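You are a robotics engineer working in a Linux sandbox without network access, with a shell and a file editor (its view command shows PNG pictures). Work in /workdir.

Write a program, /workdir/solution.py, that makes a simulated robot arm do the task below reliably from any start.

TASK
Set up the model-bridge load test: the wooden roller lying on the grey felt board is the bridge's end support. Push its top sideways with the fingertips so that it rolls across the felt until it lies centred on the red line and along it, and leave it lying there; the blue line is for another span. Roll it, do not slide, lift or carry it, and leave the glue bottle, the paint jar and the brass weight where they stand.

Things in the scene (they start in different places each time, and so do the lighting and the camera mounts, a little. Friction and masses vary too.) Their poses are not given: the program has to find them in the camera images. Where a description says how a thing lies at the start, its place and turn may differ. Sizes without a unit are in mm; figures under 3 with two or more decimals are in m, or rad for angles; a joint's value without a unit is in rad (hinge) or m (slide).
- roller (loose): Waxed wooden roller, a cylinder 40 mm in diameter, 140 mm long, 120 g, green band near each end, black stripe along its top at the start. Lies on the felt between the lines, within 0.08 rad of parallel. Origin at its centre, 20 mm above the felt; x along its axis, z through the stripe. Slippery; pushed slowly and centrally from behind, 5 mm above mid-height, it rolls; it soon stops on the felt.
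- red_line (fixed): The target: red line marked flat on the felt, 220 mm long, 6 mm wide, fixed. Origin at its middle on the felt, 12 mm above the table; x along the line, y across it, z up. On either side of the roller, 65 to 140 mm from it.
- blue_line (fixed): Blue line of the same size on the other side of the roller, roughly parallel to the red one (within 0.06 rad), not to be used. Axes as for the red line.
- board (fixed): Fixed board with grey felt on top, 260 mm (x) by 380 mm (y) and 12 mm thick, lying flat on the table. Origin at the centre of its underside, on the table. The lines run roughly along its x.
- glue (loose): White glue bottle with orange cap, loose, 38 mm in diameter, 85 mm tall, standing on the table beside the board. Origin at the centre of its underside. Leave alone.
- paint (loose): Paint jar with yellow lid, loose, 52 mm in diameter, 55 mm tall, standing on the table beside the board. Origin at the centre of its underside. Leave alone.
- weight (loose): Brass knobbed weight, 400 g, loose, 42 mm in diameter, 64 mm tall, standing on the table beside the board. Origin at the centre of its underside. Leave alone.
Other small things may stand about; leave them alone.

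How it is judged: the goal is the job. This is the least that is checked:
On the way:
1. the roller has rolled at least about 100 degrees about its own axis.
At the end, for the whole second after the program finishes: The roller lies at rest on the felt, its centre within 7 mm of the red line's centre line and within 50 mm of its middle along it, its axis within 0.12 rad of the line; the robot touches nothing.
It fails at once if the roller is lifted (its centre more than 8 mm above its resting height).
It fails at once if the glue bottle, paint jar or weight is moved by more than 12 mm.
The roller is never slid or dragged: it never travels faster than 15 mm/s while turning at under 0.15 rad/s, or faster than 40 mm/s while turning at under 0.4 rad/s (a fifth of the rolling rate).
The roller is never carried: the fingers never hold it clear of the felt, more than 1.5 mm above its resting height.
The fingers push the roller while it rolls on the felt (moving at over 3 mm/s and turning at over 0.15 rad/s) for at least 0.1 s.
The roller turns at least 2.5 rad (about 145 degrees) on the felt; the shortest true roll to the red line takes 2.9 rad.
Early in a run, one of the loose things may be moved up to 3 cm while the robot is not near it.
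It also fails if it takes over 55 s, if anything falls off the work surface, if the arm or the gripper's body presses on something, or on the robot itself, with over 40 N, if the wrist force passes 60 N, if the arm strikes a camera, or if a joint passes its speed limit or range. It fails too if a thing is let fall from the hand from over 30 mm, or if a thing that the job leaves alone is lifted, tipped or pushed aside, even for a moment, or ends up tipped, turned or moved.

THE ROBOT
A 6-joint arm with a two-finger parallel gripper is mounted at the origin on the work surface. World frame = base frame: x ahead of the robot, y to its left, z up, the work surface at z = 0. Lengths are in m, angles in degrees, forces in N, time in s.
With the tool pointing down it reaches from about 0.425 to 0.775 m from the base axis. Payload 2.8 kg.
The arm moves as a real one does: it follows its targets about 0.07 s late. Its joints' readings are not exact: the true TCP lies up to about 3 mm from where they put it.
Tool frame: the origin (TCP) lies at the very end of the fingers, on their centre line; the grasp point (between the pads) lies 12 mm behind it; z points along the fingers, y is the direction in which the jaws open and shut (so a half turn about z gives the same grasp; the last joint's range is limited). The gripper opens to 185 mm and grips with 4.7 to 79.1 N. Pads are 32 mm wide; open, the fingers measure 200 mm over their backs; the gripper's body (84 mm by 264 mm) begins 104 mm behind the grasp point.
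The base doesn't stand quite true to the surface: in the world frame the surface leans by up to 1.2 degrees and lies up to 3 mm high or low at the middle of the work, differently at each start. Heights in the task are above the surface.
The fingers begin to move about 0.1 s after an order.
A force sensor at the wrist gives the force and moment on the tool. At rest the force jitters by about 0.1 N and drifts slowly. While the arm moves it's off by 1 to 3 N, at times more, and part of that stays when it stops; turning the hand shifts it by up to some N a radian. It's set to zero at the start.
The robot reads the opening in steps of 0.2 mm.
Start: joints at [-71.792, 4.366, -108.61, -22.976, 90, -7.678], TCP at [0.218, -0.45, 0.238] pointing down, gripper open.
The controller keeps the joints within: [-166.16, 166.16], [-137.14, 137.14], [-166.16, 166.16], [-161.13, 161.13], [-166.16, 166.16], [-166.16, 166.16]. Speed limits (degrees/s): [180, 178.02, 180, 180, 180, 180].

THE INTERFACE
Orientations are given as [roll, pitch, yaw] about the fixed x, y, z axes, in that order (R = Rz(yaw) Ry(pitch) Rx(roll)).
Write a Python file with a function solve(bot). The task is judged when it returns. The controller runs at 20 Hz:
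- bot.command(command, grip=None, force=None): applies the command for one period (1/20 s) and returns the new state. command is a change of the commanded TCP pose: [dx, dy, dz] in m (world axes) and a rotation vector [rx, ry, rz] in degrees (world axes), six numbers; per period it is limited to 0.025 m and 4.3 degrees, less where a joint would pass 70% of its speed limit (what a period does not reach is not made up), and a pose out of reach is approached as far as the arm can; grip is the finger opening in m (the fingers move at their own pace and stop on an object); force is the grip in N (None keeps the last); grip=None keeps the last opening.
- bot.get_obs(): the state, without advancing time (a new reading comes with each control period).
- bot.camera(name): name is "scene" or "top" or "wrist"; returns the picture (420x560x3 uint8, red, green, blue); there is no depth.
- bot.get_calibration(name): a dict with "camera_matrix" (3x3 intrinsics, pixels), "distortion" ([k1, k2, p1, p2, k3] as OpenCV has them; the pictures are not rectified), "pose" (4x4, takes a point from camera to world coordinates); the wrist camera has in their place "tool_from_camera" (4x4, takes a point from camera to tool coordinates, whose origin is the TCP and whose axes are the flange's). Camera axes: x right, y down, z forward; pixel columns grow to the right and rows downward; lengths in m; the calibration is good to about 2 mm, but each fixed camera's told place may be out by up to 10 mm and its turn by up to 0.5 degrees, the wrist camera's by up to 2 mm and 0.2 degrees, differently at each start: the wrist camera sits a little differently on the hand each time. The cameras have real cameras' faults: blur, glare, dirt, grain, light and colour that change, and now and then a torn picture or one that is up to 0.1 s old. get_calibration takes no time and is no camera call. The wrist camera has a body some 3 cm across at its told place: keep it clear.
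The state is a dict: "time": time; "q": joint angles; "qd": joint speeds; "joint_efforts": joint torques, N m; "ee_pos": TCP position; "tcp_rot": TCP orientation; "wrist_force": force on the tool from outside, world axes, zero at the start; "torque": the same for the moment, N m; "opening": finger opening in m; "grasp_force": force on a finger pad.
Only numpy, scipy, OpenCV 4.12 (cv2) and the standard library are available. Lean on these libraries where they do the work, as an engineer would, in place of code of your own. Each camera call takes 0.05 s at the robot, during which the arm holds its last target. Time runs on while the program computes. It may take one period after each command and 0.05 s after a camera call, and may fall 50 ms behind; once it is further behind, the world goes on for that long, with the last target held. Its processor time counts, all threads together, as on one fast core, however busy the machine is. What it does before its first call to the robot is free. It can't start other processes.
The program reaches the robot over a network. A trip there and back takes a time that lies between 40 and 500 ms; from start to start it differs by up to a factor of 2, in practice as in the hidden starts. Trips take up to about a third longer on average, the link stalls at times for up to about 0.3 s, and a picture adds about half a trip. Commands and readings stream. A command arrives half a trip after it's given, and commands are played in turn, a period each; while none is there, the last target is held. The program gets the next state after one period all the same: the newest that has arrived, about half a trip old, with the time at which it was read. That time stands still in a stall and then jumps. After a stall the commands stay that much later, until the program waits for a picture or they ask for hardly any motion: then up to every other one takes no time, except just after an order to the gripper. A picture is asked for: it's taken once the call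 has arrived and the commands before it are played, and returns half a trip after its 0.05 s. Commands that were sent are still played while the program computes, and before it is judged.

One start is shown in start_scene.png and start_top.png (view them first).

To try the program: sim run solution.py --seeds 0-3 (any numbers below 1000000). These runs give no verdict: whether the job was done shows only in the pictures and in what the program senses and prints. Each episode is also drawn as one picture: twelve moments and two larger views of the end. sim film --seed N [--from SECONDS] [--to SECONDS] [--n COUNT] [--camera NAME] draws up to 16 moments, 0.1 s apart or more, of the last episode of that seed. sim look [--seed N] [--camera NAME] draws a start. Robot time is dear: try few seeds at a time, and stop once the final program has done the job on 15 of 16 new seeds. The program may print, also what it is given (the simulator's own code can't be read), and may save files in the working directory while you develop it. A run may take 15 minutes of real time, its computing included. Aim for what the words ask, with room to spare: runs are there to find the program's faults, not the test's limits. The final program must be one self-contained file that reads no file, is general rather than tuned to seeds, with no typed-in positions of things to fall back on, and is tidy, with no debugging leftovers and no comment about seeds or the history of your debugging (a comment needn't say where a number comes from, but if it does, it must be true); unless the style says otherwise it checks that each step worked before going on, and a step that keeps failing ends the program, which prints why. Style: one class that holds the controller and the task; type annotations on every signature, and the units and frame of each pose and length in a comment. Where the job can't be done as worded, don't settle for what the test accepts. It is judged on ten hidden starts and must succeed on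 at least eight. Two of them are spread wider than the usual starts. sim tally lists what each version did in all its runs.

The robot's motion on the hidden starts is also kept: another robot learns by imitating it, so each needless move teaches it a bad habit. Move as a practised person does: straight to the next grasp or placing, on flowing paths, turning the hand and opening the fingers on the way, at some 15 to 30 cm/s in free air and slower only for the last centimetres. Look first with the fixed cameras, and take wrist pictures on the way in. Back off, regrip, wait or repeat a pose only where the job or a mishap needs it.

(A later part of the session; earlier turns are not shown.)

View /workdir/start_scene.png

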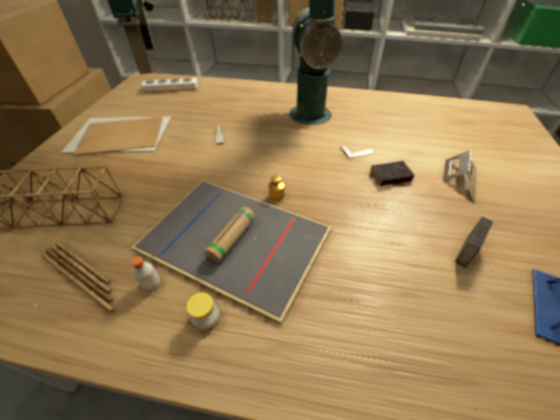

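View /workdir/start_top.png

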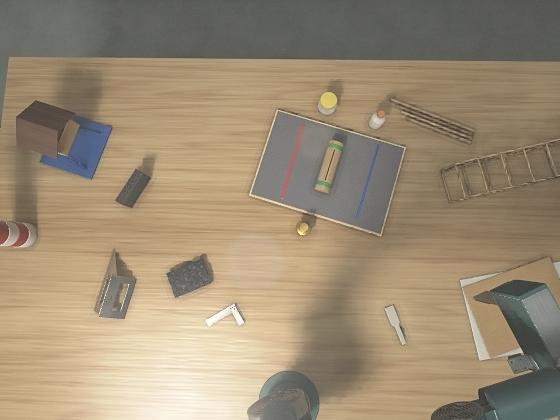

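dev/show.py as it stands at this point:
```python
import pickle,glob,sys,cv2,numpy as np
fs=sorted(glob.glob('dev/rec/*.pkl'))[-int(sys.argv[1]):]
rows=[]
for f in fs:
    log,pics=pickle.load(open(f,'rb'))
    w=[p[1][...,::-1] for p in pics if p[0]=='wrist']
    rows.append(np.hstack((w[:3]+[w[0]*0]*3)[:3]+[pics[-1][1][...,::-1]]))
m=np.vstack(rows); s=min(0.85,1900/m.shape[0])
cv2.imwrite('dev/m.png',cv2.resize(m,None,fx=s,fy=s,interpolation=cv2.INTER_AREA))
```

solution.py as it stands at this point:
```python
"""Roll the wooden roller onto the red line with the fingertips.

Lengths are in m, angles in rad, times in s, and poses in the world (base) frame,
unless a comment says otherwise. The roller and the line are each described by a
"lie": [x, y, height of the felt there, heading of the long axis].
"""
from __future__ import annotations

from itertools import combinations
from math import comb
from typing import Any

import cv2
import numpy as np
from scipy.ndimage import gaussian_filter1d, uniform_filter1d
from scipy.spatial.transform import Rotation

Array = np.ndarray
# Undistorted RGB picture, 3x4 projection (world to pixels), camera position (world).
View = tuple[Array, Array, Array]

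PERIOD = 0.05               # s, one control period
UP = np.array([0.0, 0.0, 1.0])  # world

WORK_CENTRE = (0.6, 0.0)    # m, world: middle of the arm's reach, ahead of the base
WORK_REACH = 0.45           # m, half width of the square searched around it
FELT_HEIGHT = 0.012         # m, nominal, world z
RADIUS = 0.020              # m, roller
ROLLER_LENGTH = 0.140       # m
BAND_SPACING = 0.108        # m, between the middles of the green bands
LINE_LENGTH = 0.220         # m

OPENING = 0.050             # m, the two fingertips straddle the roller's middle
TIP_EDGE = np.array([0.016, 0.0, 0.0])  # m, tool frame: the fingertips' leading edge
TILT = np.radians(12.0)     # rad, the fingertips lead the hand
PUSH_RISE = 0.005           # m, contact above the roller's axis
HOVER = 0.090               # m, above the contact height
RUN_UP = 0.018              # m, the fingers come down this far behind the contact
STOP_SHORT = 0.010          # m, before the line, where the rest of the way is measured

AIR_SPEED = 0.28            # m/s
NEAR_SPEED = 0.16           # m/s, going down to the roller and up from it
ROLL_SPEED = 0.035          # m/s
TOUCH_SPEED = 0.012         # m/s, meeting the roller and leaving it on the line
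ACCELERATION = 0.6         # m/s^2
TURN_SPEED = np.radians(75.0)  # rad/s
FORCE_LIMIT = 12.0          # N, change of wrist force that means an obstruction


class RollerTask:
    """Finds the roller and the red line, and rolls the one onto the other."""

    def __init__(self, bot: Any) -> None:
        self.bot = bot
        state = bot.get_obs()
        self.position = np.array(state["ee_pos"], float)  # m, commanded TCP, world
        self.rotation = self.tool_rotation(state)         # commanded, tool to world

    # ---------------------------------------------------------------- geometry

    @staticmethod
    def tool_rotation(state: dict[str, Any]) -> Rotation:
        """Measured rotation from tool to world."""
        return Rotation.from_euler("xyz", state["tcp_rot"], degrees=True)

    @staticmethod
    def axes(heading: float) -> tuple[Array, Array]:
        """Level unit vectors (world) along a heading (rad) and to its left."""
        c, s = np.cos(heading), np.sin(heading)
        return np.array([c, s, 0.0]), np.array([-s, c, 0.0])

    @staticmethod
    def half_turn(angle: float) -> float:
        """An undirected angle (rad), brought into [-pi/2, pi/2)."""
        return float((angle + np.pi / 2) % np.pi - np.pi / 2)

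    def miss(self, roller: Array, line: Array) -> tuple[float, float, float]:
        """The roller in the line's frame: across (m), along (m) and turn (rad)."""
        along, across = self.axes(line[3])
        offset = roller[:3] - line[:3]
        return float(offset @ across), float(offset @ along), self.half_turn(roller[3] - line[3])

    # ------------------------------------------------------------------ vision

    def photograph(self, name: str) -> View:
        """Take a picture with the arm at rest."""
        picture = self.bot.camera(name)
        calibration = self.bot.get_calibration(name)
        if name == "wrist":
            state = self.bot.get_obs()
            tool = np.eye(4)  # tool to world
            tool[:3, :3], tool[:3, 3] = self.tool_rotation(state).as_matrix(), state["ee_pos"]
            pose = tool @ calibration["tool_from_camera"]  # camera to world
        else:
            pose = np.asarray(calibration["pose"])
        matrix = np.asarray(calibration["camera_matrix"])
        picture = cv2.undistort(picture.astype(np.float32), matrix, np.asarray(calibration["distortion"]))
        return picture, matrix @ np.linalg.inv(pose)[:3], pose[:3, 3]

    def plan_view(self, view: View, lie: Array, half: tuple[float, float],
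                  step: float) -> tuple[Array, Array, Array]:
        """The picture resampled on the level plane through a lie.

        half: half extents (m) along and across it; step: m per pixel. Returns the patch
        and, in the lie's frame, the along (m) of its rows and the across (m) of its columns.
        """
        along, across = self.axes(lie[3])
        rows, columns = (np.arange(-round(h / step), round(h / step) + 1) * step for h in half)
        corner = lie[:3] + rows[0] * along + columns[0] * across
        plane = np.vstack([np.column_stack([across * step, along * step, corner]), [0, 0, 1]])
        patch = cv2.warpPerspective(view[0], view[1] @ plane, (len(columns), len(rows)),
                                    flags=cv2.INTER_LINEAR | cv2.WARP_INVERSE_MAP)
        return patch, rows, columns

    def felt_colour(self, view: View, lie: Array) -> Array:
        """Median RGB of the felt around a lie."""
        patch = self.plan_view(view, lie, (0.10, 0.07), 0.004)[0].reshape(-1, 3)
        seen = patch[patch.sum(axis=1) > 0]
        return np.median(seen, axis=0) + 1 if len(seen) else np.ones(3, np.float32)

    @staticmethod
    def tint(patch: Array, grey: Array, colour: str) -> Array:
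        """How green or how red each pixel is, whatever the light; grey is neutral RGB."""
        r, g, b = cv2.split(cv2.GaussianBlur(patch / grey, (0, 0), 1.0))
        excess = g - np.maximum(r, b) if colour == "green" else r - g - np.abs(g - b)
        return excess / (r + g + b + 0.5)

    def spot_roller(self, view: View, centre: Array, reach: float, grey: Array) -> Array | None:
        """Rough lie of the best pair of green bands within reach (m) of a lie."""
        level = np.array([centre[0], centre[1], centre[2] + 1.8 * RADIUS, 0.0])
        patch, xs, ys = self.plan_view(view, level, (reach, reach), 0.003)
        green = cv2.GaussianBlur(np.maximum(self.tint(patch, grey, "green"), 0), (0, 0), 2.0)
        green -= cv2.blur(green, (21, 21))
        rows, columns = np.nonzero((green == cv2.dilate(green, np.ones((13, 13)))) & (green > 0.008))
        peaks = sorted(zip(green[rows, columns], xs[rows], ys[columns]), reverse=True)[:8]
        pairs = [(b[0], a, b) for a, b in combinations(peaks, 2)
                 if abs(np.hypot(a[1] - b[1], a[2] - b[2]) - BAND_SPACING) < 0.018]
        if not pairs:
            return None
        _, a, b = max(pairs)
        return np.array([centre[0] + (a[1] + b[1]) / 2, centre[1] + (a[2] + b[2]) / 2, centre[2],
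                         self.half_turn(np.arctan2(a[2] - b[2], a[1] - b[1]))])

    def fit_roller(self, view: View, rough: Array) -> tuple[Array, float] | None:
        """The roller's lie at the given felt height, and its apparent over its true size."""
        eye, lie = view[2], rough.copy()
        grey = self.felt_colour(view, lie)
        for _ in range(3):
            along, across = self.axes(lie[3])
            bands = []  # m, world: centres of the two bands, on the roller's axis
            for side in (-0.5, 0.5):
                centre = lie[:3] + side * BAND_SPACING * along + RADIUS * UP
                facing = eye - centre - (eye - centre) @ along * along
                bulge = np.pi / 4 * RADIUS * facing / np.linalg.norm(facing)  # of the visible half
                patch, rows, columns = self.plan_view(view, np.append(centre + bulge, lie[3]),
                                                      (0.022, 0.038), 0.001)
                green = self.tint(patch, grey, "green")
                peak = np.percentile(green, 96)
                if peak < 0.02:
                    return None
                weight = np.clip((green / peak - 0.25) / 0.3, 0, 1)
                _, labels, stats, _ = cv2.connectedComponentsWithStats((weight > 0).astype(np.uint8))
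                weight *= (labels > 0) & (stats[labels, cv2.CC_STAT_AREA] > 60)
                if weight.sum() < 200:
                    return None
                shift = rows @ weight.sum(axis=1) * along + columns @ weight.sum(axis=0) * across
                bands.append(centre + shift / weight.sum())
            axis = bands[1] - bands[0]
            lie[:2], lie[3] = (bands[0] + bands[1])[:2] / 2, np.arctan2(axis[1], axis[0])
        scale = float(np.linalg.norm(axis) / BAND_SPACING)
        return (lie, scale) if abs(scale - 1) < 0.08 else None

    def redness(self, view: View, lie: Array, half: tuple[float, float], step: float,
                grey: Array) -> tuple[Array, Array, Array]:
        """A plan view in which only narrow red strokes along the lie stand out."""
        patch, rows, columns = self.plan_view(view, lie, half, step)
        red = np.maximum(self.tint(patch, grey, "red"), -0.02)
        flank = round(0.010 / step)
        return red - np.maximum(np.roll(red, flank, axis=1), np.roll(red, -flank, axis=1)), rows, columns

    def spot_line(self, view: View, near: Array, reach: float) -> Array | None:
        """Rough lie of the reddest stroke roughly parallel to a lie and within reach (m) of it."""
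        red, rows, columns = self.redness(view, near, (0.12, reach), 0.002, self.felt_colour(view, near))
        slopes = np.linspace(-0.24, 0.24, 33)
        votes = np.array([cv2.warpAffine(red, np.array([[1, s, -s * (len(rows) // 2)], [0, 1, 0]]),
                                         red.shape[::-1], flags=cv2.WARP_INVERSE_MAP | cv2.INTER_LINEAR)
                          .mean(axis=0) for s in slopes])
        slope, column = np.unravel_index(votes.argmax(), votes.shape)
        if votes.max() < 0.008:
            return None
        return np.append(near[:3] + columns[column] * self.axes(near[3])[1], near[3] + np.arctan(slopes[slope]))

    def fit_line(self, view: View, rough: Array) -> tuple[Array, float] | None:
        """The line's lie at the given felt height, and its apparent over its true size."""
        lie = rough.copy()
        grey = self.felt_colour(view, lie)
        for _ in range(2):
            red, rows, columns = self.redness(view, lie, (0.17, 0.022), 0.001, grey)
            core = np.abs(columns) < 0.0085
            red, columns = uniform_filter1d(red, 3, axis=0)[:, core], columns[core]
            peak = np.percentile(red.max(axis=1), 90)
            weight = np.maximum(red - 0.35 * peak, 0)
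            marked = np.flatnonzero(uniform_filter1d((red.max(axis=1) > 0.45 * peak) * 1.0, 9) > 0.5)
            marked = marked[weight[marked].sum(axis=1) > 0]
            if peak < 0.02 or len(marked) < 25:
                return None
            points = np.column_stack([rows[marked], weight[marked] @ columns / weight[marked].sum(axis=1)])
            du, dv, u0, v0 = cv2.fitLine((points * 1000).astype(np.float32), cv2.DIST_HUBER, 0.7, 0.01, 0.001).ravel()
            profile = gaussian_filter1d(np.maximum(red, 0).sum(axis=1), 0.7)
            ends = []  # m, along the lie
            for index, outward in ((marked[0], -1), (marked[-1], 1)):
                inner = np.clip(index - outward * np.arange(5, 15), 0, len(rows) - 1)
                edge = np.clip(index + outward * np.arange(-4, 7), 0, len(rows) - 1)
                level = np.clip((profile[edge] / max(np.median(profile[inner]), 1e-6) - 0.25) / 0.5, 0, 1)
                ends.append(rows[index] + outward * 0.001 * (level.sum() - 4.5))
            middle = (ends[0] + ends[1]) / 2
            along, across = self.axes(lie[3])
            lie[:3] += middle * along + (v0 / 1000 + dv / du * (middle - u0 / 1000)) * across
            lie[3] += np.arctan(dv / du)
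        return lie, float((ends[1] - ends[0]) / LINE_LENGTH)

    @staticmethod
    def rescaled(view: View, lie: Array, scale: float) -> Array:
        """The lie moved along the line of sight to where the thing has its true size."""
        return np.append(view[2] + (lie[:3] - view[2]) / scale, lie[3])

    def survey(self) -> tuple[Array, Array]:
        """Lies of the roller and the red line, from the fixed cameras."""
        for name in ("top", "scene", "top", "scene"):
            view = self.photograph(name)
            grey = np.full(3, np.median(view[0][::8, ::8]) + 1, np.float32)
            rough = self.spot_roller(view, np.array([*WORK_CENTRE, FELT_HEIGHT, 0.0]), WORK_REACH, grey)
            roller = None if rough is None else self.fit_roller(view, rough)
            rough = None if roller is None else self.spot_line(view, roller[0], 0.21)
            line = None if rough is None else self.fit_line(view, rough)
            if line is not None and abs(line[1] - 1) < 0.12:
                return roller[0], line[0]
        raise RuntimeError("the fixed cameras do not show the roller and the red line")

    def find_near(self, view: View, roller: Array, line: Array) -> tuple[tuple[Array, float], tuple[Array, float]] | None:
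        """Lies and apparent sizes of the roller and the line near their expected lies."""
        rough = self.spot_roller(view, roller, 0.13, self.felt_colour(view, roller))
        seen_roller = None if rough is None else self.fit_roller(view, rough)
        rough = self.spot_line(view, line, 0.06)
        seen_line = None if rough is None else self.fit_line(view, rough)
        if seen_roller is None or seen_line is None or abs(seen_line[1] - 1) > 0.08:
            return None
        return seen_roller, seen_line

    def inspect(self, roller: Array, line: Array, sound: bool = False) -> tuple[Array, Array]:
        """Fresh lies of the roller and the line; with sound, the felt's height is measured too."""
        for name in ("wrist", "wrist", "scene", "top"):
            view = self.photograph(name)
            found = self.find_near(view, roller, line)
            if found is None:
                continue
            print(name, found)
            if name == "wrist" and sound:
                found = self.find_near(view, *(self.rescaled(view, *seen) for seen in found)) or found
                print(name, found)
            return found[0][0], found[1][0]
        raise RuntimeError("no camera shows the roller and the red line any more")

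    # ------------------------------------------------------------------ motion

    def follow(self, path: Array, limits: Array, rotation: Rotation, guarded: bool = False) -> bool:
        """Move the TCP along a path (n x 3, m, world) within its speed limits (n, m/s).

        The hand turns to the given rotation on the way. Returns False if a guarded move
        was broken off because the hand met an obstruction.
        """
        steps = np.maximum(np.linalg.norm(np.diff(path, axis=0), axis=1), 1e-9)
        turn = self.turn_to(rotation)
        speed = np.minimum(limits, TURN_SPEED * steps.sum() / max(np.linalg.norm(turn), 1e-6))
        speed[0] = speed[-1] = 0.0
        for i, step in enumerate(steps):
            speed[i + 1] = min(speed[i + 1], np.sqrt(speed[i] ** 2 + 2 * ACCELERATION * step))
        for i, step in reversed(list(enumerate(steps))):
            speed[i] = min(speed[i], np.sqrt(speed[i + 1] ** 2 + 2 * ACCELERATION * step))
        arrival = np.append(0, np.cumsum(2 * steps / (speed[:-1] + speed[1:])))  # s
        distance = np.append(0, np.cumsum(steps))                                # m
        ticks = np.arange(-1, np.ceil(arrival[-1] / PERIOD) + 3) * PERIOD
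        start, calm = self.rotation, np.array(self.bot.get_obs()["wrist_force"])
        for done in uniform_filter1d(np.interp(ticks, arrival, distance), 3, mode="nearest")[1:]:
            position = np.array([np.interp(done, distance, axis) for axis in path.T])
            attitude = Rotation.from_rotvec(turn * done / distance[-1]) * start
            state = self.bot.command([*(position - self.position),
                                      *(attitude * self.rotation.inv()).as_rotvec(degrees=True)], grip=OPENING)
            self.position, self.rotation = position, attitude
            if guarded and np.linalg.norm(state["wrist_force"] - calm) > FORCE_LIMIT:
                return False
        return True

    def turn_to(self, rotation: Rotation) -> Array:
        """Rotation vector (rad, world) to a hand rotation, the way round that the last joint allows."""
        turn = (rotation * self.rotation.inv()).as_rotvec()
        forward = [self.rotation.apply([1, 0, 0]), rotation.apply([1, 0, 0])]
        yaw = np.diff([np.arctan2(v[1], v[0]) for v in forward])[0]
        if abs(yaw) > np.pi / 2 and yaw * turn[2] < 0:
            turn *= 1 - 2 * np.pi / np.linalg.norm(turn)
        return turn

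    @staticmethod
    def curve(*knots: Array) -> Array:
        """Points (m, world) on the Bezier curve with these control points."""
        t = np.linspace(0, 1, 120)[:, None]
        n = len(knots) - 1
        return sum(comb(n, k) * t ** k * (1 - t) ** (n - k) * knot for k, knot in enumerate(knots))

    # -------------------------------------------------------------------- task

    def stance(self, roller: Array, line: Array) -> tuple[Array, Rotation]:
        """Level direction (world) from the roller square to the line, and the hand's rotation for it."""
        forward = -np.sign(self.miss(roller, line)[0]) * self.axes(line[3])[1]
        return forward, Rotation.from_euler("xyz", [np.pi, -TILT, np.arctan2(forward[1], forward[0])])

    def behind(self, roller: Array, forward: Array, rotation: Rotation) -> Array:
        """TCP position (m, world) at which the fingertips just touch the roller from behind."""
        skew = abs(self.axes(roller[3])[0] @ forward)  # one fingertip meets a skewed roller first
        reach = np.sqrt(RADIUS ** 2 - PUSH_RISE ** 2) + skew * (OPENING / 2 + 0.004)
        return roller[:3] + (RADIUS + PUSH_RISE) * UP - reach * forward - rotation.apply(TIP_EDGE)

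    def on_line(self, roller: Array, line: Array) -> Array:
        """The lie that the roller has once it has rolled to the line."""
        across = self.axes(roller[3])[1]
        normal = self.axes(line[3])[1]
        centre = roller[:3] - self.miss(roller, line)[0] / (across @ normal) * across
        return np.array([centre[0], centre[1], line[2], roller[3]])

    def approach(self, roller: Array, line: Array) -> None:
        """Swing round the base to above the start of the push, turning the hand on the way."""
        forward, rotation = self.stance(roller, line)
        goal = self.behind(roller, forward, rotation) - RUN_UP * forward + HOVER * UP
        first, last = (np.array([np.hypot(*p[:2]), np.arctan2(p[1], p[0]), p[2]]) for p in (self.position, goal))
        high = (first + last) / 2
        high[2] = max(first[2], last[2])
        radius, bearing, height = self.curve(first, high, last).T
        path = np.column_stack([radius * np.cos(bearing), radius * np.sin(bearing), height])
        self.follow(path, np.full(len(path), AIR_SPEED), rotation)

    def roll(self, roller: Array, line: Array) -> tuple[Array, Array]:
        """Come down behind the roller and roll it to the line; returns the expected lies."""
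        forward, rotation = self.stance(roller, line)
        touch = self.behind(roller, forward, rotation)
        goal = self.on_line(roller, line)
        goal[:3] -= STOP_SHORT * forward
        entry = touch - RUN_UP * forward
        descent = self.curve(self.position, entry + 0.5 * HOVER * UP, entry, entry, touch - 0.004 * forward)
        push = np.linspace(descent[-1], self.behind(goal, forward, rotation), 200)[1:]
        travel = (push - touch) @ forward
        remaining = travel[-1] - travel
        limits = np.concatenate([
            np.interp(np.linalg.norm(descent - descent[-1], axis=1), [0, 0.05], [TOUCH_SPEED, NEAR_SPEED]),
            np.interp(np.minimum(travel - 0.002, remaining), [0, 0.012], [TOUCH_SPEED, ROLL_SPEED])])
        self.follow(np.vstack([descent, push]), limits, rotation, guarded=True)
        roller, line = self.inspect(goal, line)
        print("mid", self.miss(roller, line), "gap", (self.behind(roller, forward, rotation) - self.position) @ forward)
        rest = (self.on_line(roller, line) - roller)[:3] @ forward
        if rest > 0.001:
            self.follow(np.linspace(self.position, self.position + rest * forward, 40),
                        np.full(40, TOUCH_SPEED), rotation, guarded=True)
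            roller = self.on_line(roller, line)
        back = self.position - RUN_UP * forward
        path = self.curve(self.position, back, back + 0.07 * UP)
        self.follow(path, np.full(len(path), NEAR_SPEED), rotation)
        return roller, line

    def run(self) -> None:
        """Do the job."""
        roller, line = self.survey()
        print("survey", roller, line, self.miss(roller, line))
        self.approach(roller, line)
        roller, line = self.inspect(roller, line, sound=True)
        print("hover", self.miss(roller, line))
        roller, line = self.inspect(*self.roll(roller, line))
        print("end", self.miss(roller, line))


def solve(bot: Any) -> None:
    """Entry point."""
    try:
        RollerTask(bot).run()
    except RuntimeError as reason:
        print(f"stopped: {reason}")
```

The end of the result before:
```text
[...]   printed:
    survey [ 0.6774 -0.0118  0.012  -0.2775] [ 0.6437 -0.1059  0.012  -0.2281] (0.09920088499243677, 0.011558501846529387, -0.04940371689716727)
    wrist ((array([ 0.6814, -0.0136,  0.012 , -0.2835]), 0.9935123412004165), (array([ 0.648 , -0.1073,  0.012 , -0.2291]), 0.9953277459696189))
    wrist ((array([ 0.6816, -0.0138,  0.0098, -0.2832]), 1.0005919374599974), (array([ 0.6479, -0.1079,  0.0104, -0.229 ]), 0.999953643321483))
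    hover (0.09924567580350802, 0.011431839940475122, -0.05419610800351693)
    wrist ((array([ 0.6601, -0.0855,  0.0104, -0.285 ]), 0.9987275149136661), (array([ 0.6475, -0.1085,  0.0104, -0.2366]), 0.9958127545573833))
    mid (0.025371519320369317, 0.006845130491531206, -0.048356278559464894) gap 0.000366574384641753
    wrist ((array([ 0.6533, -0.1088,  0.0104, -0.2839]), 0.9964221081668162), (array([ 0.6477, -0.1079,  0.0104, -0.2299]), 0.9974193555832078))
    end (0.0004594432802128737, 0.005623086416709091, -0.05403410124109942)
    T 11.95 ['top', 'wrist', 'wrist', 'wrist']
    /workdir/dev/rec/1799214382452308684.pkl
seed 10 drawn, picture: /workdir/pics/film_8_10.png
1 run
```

```bash
cd /workdir; python3 - <<'E'
s=open('solution.py').read()
vis=s[s.index("    def plan_view("):s.index("    @staticmethod\n    def rescaled")]
head='''"""Roll the wooden roller onto the red line with the fingertips.

The fixed cameras find the roller and the line, the wrist camera refines them from above
the start of the push, and both fingertips then roll the roller there in one stroke.

Lengths are in m, angles in rad, times in s, and poses in the world (base) frame, unless
a comment says otherwise. The roller and the line are each described by a "lie":
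[x, y, height of the felt there, heading of the long axis] (m, m, m, rad; world).
The hand's "attitude" is [roll, pitch, yaw] (rad; about the fixed world axes).
"""
from __future__ import annotations

from itertools import combinations
from math import comb
from typing import Any

import cv2
import numpy as np
from scipy.ndimage import gaussian_filter1d, uniform_filter1d
from scipy.spatial.transform import Rotation

Array = np.ndarray
# Undistorted RGB picture, 3x4 projection (world, m, to pixels), camera position (m, world).
View = tuple[Array, Array, Array]
# A lie, and the thing's apparent size at that felt height over its true size.
Fit = tuple[Array, float]

PERIOD = 0.05                    # s, one control period
UP = np.array([0.0, 0.0, 1.0])   # unit vector, world

SEARCH_CENTRE = (0.6, 0.0)       # m, world x and y: the middle of the arm's reach
SEARCH_REACH = 0.45              # m, half width of the square searched around it
FELT_HEIGHT = 0.012              # m, world z, nominal
HEIGHT_DOUBT = 0.010             # m, the felt is no further than this from its nominal height
MAX_LEAN = np.radians(1.2)       # rad, of the felt against the world's level
RADIUS = 0.020                   # m, roller
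BAND_SPACING = 0.108             # m, between the middles of the roller's green bands
LINE_LENGTH = 0.220              # m

OPENING = 0.050                  # m, the two fingertips straddle the roller's middle
TIP_EDGE = np.array([0.0155, 0.0, 0.0])  # m, tool frame: the fingertips' leading edge
TILT = np.radians(12.0)          # rad, the fingertips lead the hand
PUSH_RISE = 0.005                # m, height of the contact above the roller's axis
HOVER = 0.090                    # m, above the contact height, for the look on the way in
LIFT = 0.065                     # m, above the contact height, on leaving
RUN_UP = 0.018                   # m, the fingers come down this far behind the contact
SURVEY_DOUBT = 0.022             # m, error of a place seen only by a fixed camera

AIR_SPEED = 0.28                 # m/s
NEAR_SPEED = 0.18                # m/s, going down to the roller and up from it
ROLL_SPEED = 0.035               # m/s
TOUCH_SPEED = 0.012              # m/s, meeting the roller and leaving it on the line
ACCELERATION = 0.6               # m/s^2
TURN_SPEED = np.radians(75.0)    # rad/s
FORCE_LIMIT = 12.0               # N, change of wrist force that means an obstruction

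NUDGE_FROM = 0.0025              # m, a roller further short of the line is pushed on
NUDGE_UP_TO = 0.050              # m, a roller still further short is approached afresh
ACROSS_LIMIT = 0.005             # m, line's frame: accepted miss of the roller's centre
ALONG_LIMIT = 0.050              # m, line's frame
SKEW_LIMIT = 0.12                # rad, between the roller's axis and the line
ATTEMPTS = 3
LAST_START = 38.0                # s, no attempt begins later


class RollerTask:
    """Finds the roller and the red line, and rolls the one onto the other."""

    def __init__(self, bot: Any) -> None:
        self.bot = bot
        state = bot.get_obs()
        self.position = np.array(state["ee_pos"], float)  # m, world: commanded TCP
        self.attitude = np.radians(state["tcp_rot"])      # rad, world: commanded
        self.attitude[0] %= 2 * np.pi
        self.roller = np.zeros(4)  # lie, as last seen or expected
        self.line = np.zeros(4)    # lie
        self.precise = False       # whether the wrist camera has placed the line

    # ---------------------------------------------------------------- geometry

    @staticmethod
    def axes(heading: float) -> tuple[Array, Array]:
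        """Level unit vectors (world) along a heading (rad) and to its left."""
        c, s = np.cos(heading), np.sin(heading)
        return np.array([c, s, 0.0]), np.array([-s, c, 0.0])

    @staticmethod
    def half_turn(angle: float) -> float:
        """An undirected angle (rad), brought into [-pi/2, pi/2)."""
        return float((angle + np.pi / 2) % np.pi - np.pi / 2)

    @staticmethod
    def curve(*knots: Array) -> Array:
        """Points on the Bezier curve with these control points, in their units and frame."""
        t = np.linspace(0, 1, 120)[:, None]
        n = len(knots) - 1
        return sum(comb(n, k) * t ** k * (1 - t) ** (n - k) * knot for k, knot in enumerate(knots))

    def miss(self) -> tuple[float, float, float]:
        """The roller in the line's frame: across (m), along (m) and skew (rad)."""
        along, across = self.axes(self.line[3])
        offset = self.roller[:3] - self.line[:3]
        return float(offset @ across), float(offset @ along), self.half_turn(self.roller[3] - self.line[3])

    def way_left(self, forward: Array) -> float:
        """How far (m) the roller has to roll in a direction (unit, world) to lie on the line."""
        return float(-self.miss()[0] / (forward @ self.axes(self.line[3])[1]))

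    def stance(self) -> tuple[Array, Array, Array]:
        """The direction of rolling (unit, world), and the attitude (rad) and TCP position
        (m, world) at which both fingertips just touch the roller from behind."""
        forward = self.axes(self.half_turn(self.roller[3]))[1]
        forward = forward * np.copysign(1.0, self.way_left(forward))
        attitude = np.array([np.pi, -TILT, np.arctan2(forward[1], forward[0])])
        contact = self.roller[:3] + (RADIUS + PUSH_RISE) * UP - np.sqrt(RADIUS ** 2 - PUSH_RISE ** 2) * forward
        return forward, attitude, contact - Rotation.from_euler("xyz", attitude).apply(TIP_EDGE)

    # ------------------------------------------------------------------ vision

    def photograph(self, name: str) -> View:
        """Take a picture with the arm at rest."""
        picture = self.bot.camera(name)
        calibration = self.bot.get_calibration(name)
        if name == "wrist":
            state = self.resting_state()
            tool = np.eye(4)  # m, tool to world
            tool[:3, :3] = Rotation.from_euler("xyz", state["tcp_rot"], degrees=True).as_matrix()
            tool[:3, 3] = state["ee_pos"]
            pose = tool @ calibration["tool_from_camera"]  # m, camera to world
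        else:
            pose = np.asarray(calibration["pose"])         # m, camera to world
        matrix = np.asarray(calibration["camera_matrix"])
        picture = cv2.undistort(picture.astype(np.float32), matrix, np.asarray(calibration["distortion"]))
        return picture, matrix @ np.linalg.inv(pose)[:3], pose[:3, 3]

'''
tail='''    def find_roller(self, view: View, near: Array, reach: float) -> Fit | None:
        """The roller, if the picture shows it within reach (m) of a lie."""
        rough = self.spot_roller(view, near, reach)
        return None if rough is None else self.fit_roller(view, rough)

    def find_line(self, view: View, near: Array, reach: float) -> Fit | None:
        """The red line, if the picture shows it within reach (m) to either side of a lie."""
        rough = self.spot_line(view, near, reach)
        return None if rough is None else self.fit_line(view, rough)

    @staticmethod
    def settle_heights(view: View, fits: tuple[Fit, Fit]) -> list[Array]:
        """Two lies, moved along the lines of sight to the felt heights that their sizes imply."""
        eye = view[2]  # m, world
        heights = np.array([eye[2] + (lie[2] - eye[2]) / scale for lie, scale in fits])  # m, world z
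        span = np.linalg.norm(fits[0][0][:2] - fits[1][0][:2])                           # m
        if np.ptp(heights) > MAX_LEAN * span + 0.002:  # one of the two is partly hidden
            heights[:] = heights[np.abs(heights - FELT_HEIGHT).argmin()]
        heights = np.clip(heights, FELT_HEIGHT - HEIGHT_DOUBT, FELT_HEIGHT + HEIGHT_DOUBT)
        return [np.append(eye + (lie[:3] - eye) * (height - eye[2]) / (lie[2] - eye[2]), lie[3])
                for (lie, _), height in zip(fits, heights)]

    def survey(self) -> None:
        """Find the roller and the red line with the fixed cameras."""
        for name in ("top", "scene") * 3:
            view = self.photograph(name)
            roller = self.find_roller(view, np.array([*SEARCH_CENTRE, FELT_HEIGHT, 0.0]), SEARCH_REACH)
            line = roller and self.find_line(view, roller[0], 0.21)
            if roller and line:
                self.roller, self.line = roller[0], line[0]
                return
        raise RuntimeError("the fixed cameras do not show the roller and the red line")

    def refine(self) -> None:
        """Place the roller, the line and the felt's height with the wrist camera."""
        for _ in range(3):
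            view = self.photograph("wrist")
            roller, line = self.find_roller(view, self.roller, 0.14), self.find_line(view, self.line, 0.06)
            if roller and line:
                self.roller, self.line = self.settle_heights(view, (roller, line))
                self.precise = True
                return
        self.locate_roller()

    def locate_roller(self) -> None:
        """See where the roller now lies with respect to the line."""
        for name in (("wrist", "wrist") if self.precise else ()) + ("scene", "wrist", "top", "scene"):
            view = self.photograph(name)
            roller = self.find_roller(view, self.roller, 0.2)
            if roller and name == "wrist" and self.precise:
                self.roller = roller[0]
                return
            line = roller and self.find_line(view, self.line, 0.06)
            if roller and line:  # this camera's own error shows in the line, and is taken out
                self.roller = roller[0] + self.line - line[0]
                return
        raise RuntimeError("no camera shows the roller and the red line any more")

    # ------------------------------------------------------------------ motion

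    def hold(self, periods: int) -> None:
        """Keep the commanded pose."""
        for _ in range(periods):
            self.bot.command([0.0] * 6)

    def resting_state(self) -> dict[str, Any]:
        """A state read with the arm at rest; the commanded position is brought into line with it."""
        for _ in range(30):
            state = self.bot.get_obs()
            if np.abs(state["qd"]).max() < 1.0:  # degrees/s
                self.position = np.array(state["ee_pos"], float)
                return state
            self.hold(1)
        raise RuntimeError("the arm does not come to rest")

    def follow(self, path: Array, limits: Array | float, attitude: Array, guarded: bool = False) -> bool:
        """Move the TCP along a path (n x 3, m, world) within speed limits (m/s, one per point).

        The hand turns to the attitude (rad) on the way. Returns False if a guarded move was
        broken off because the hand met an obstruction.
        """
        steps = np.maximum(np.linalg.norm(np.diff(path, axis=0), axis=1), 1e-9)  # m
        distance = np.append(0, np.cumsum(steps))                                # m
        turn = attitude - self.attitude                                          # rad
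        speed = np.full(len(path), TURN_SPEED * distance[-1] / max(np.linalg.norm(turn), 1e-6))
        speed = np.minimum(speed, limits)                                        # m/s
        speed[0] = speed[-1] = 0.0
        for i, step in enumerate(steps):
            speed[i + 1] = min(speed[i + 1], np.sqrt(speed[i] ** 2 + 2 * ACCELERATION * step))
        for i, step in reversed(list(enumerate(steps))):
            speed[i] = min(speed[i], np.sqrt(speed[i + 1] ** 2 + 2 * ACCELERATION * step))
        arrival = np.append(0, np.cumsum(2 * steps / (speed[:-1] + speed[1:])))  # s
        ticks = np.arange(0, np.ceil(arrival[-1] / PERIOD) + 2) * PERIOD         # s
        calm = np.array(self.bot.get_obs()["wrist_force"])                       # N, world
        for done in uniform_filter1d(np.interp(ticks, arrival, distance), 3, mode="nearest"):
            position = np.array([np.interp(done, distance, axis) for axis in path.T])
            angles = attitude - turn * (1 - done / distance[-1])
            twist = Rotation.from_euler("xyz", angles) * Rotation.from_euler("xyz", self.attitude).inv()
            state = self.bot.command([*(position - self.position), *twist.as_rotvec(degrees=True)], grip=OPENING)
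            self.position, self.attitude = position, angles
            if guarded and np.linalg.norm(state["wrist_force"] - calm) > FORCE_LIMIT:
                print("the hand met an obstruction")
                return False
        self.hold(4)  # the arm lags its target, and a picture may be two periods old
        return True

    # -------------------------------------------------------------------- task

    def approach(self) -> None:
        """Swing round the base to above the start of the push, turning the hand on the way."""
        forward, attitude, touch = self.stance()
        goal = touch - RUN_UP * forward + HOVER * UP  # m, world
        # Radius (m), bearing (rad) and height (m) about the base axis.
        first, last = (np.array([np.hypot(*p[:2]), np.arctan2(p[1], p[0]), p[2]]) for p in (self.position, goal))
        high = np.append((first + last)[:2] / 2, max(first[2], last[2]))
        radius, bearing, height = self.curve(first, high, last).T
        self.follow(np.column_stack([radius * np.cos(bearing), radius * np.sin(bearing), height]),
                    AIR_SPEED, attitude)
        if np.linalg.norm(self.resting_state()["ee_pos"] - goal) > 0.04:
            raise RuntimeError("the arm cannot reach the roller")

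    def stroke(self) -> bool:
        """Come down behind the roller and roll it to the line; False if obstructed."""
        forward, attitude, touch = self.stance()
        doubt = 0.0 if self.precise else SURVEY_DOUBT  # m
        way = max(self.way_left(forward) - doubt, 0.002 - doubt)  # m
        shift = way * forward + (self.line[2] - self.roller[2]) * UP  # m, world
        entry = touch - (RUN_UP + doubt) * forward  # m, world
        descent = self.curve(self.position, entry + HOVER / 2 * UP, entry, entry, touch - (0.004 + doubt) * forward)
        push = np.linspace(descent[-1], touch + shift, 200)[1:]
        rolled = (push - touch) @ forward  # m
        limits = np.concatenate([
            np.interp(np.linalg.norm(descent - descent[-1], axis=1), [0, 0.04], [TOUCH_SPEED, NEAR_SPEED]),
            np.interp(np.minimum(rolled - 0.002 - doubt, way - rolled), [0, 0.010], [TOUCH_SPEED, ROLL_SPEED])])
        if not self.follow(np.vstack([descent, push]), limits, attitude, guarded=True):
            return False
        self.roller[:3] += shift
        return True

    def finish_roll(self) -> None:
        """Check the roll with the fingers still at the roller, and push on if it fell short."""
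        forward = self.axes(self.attitude[2])[0]
        for _ in range(3):
            self.locate_roller()
            way = self.way_left(forward)  # m
            if not NUDGE_FROM < way < NUDGE_UP_TO:
                return
            path = np.linspace(self.position, self.position + way * forward, 40)
            if not self.follow(path, TOUCH_SPEED, self.attitude, guarded=True):
                return
            self.roller[:3] += way * forward

    def withdraw(self) -> None:
        """Take the fingers back from the roller and up."""
        back = self.position - RUN_UP * self.axes(self.attitude[2])[0]  # m, world
        self.follow(self.curve(self.position, back, back + LIFT * UP), NEAR_SPEED, self.attitude)

    def run(self) -> None:
        """Do the job; raises RuntimeError, with the reason, if it cannot be done."""
        self.survey()
        for _ in range(ATTEMPTS):
            self.approach()
            self.refine()
            if self.stance()[0] @ self.axes(self.attitude[2])[0] > 0:  # the hand is on the right side
                if self.stroke():
                    self.finish_roll()
                self.withdraw()
                self.locate_roller()
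            across, along, skew = self.miss()
            result = f"{across * 1000:+.1f} mm across the line, {along * 1000:+.1f} mm along it, {skew:+.3f} rad askew"
            if abs(across) <= ACROSS_LIMIT:
                if abs(along) > ALONG_LIMIT or abs(skew) > SKEW_LIMIT:
                    raise RuntimeError(f"rolling cannot correct the roller's lie: {result}")
                print(f"done: {result}")
                return
            if self.bot.get_obs()["time"] > LAST_START:
                break
        raise RuntimeError(f"the roller keeps missing the line: {result}")


def solve(bot: Any) -> None:
    """Entry point."""
    try:
        RollerTask(bot).run()
    except RuntimeError as reason:
        print(f"stopped: {reason}")
'''
vis=vis.replace("centre: Array, reach: float, grey: Array) -> Array | None:","centre: Array, reach: float) -> Array | None:")
vis=vis.replace('''        green = cv2.GaussianBlur(np.maximum(self.tint(patch, grey, "green"), 0), (0, 0), 2.0)
''','''        grey = np.full(3, np.median(view[0][::8, ::8]) + 1, np.float32)
        green = cv2.GaussianBlur(np.maximum(self.tint(patch, grey, "green"), 0), (0, 0), 2.0)
''')
vis=vis.replace("-> tuple[Array, float] | None","-> Fit | None")
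vis=vis.replace("        return lie, float((ends[1] - ends[0]) / LINE_LENGTH)\n","        scale = float((ends[1] - ends[0]) / LINE_LENGTH)\n        return (lie, scale) if abs(scale - 1) < 0.12 else None\n")
open('solution.py','w').write(head+vis+tail)
t=open('dev/tail.py').read()
t+='''
def _wrap(n):
    f=getattr(RollerTask,n)
    def g(s,*a):
        r=f(s,*a); print(n,'t=%.2f'%s.bot.get_obs()['time'],s.roller,s.line,np.array(s.miss())*[1e3,1e3,1]); return r
    setattr(RollerTask,n,g)
for _n in ('survey','refine','locate_roller'): _wrap(_n)
'''
open('dev/tail.py','w').write(t)
E
cat solution.py dev/tail.py > dev/run.py; sim run dev/run.py --seeds 5-6;  sim run dev/run.py --seeds 9;  sim run dev/run.py --seeds 11; python3 dev/show.py 4
```

View /workdir/dev/m.png

```text
seed 5: ran (18.63 s)
  peaks (forces smoothed over 0.04 s; joint_speed as a share of its limit): {'wrist_N': 2.84, 'joint_speed': 0.48}
  printed:
    survey t=0.11 [ 0.5882  0.0476  0.012  -0.167 ] [ 0.5829  0.1314  0.012  -0.185 ] [-81.3746  20.6708   0.0179]
    refine t=3.48 [ 0.5921  0.0501  0.0115 -0.1794] [ 0.5858  0.1313  0.0113 -0.1872] [-78.5872  21.3543   0.0078]
    locate_roller t=8.18 [ 0.6058  0.1333  0.0113 -0.1717] [ 0.5858  0.1313  0.0113 -0.1872] [ 5.7074 19.2607  0.0155]
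    locate_roller t=9.47 [ 0.6065  0.1338  0.0113 -0.1749] [ 0.5858  0.1313  0.0113 -0.1872] [ 6.2709 19.9216  0.0123]
    refine t=12.47 [ 0.6045  0.1303  0.0124 -0.1691] [ 0.5855  0.1293  0.0139 -0.1849] [ 4.5677 18.5228  0.0158]
    locate_roller t=14.83 [ 0.6028  0.1205  0.0139 -0.1331] [ 0.5855  0.1293  0.0139 -0.1849] [-5.4208 18.6411  0.0518]
    locate_roller t=16.02 [ 0.6039  0.1264  0.0139 -0.1757] [ 0.5855  0.1293  0.0139 -0.1849] [ 0.5974 18.6264  0.0092]
    done: +0.6 mm across the line, +18.6 mm along it, +0.009 rad askew
    T 16.0167 ['top', 'wrist', 'wrist', 'wrist', 'wrist', 'wrist', 'wrist']
    /workdir/dev/rec/1799214480433573424.pkl
seed 6: ran (12.26 s)
  peaks (forces smoothed over 0.04 s; joint_speed as a share of its limit): {'wrist_N': 3.92, 'joint_speed': 0.23}
  printed:
    survey t=0.10 [ 0.5555  0.0774  0.012  -0.1264] [ 0.5529  0.1719  0.012  -0.0956] [-93.8707  11.5754  -0.0308]
    refine t=3.43 [ 0.5598  0.0768  0.0166 -0.132 ] [ 0.5581  0.1711  0.0161 -0.1086] [-93.5375  11.8368  -0.0233]
    locate_roller t=8.53 [ 0.5724  0.1707  0.0161 -0.1367] [ 0.5581  0.1711  0.0161 -0.1086] [ 1.1164 14.2429 -0.028 ]
    locate_roller t=9.66 [ 0.5723  0.1699  0.0161 -0.1299] [ 0.5581  0.1711  0.0161 -0.1086] [ 0.3364 14.2159 -0.0213]
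    done: +0.3 mm across the line, +14.2 mm along it, -0.021 rad askew
    T 9.6583 ['top', 'wrist', 'wrist', 'wrist']
    /workdir/dev/rec/1799214476298656710.pkl
seed 5 drawn, picture: /workdir/pics/film_10_5.png
seed 6 drawn, picture: /workdir/pics/film_10_6.png
2 run
seed 9: ran (12.32 s)
  peaks (forces smoothed over 0.04 s; joint_speed as a share of its limit): {'wrist_N': 2.08, 'joint_speed': 0.26}
  printed:
    survey t=0.10 [0.5865 0.0615 0.012  0.1747] [0.5595 0.1552 0.012  0.215 ] [-97.3017   6.3869  -0.0403]
    refine t=3.35 [0.5781 0.0562 0.0111 0.1662] [0.5516 0.1498 0.0106 0.2081] [-97.1147   6.5662  -0.0419]
    locate_roller t=8.58 [0.561  0.1531 0.0106 0.1652] [0.5516 0.1498 0.0106 0.2081] [ 1.2111  9.8628 -0.0429]
    locate_roller t=9.73 [0.5615 0.1531 0.0106 0.164 ] [0.5516 0.1498 0.0106 0.2081] [ 1.1379 10.3675 -0.0441]
    done: +1.1 mm across the line, +10.4 mm along it, -0.044 rad askew
    T 9.7333 ['top', 'wrist', 'wrist', 'wrist']
    /workdir/dev/rec/1799214491592811049.pkl
seed 9 drawn, picture: /workdir/pics/film_11_9.png
1 run
seed 11: ran (13.04 s)
  peaks (forces smoothed over 0.04 s; joint_speed as a share of its limit): {'wrist_N': 1.64, 'joint_speed': 0.3}
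  printed:
    survey t=0.11 [ 0.4388  0.0303  0.012  -0.3384] [ 0.4837  0.1527  0.012  -0.3493] [-130.3986   -0.3226    0.0109]
    refine t=2.92 [ 0.4513  0.0273  0.0063 -0.3083] [ 0.4982  0.1495  0.0059 -0.3546] [-130.9177   -1.616     0.0463]
    locate_roller t=9.26 [ 0.4919  0.1524  0.0059 -0.3213] [ 0.4982  0.1495  0.0059 -0.3546] [ 0.5448 -6.9954  0.0333]
    locate_roller t=10.41 [ 0.4926  0.1527  0.0059 -0.3061] [ 0.4982  0.1495  0.0059 -0.3546] [ 1.0411 -6.3634  0.0485]
    done: +1.0 mm across the line, -6.4 mm along it, +0.048 rad askew
    T 10.4083 ['top', 'wrist', 'wrist', 'wrist']
    /workdir/dev/rec/1799214502098366443.pkl
seed 11 drawn, picture: /workdir/pics/film_12_11.png
1 run
```

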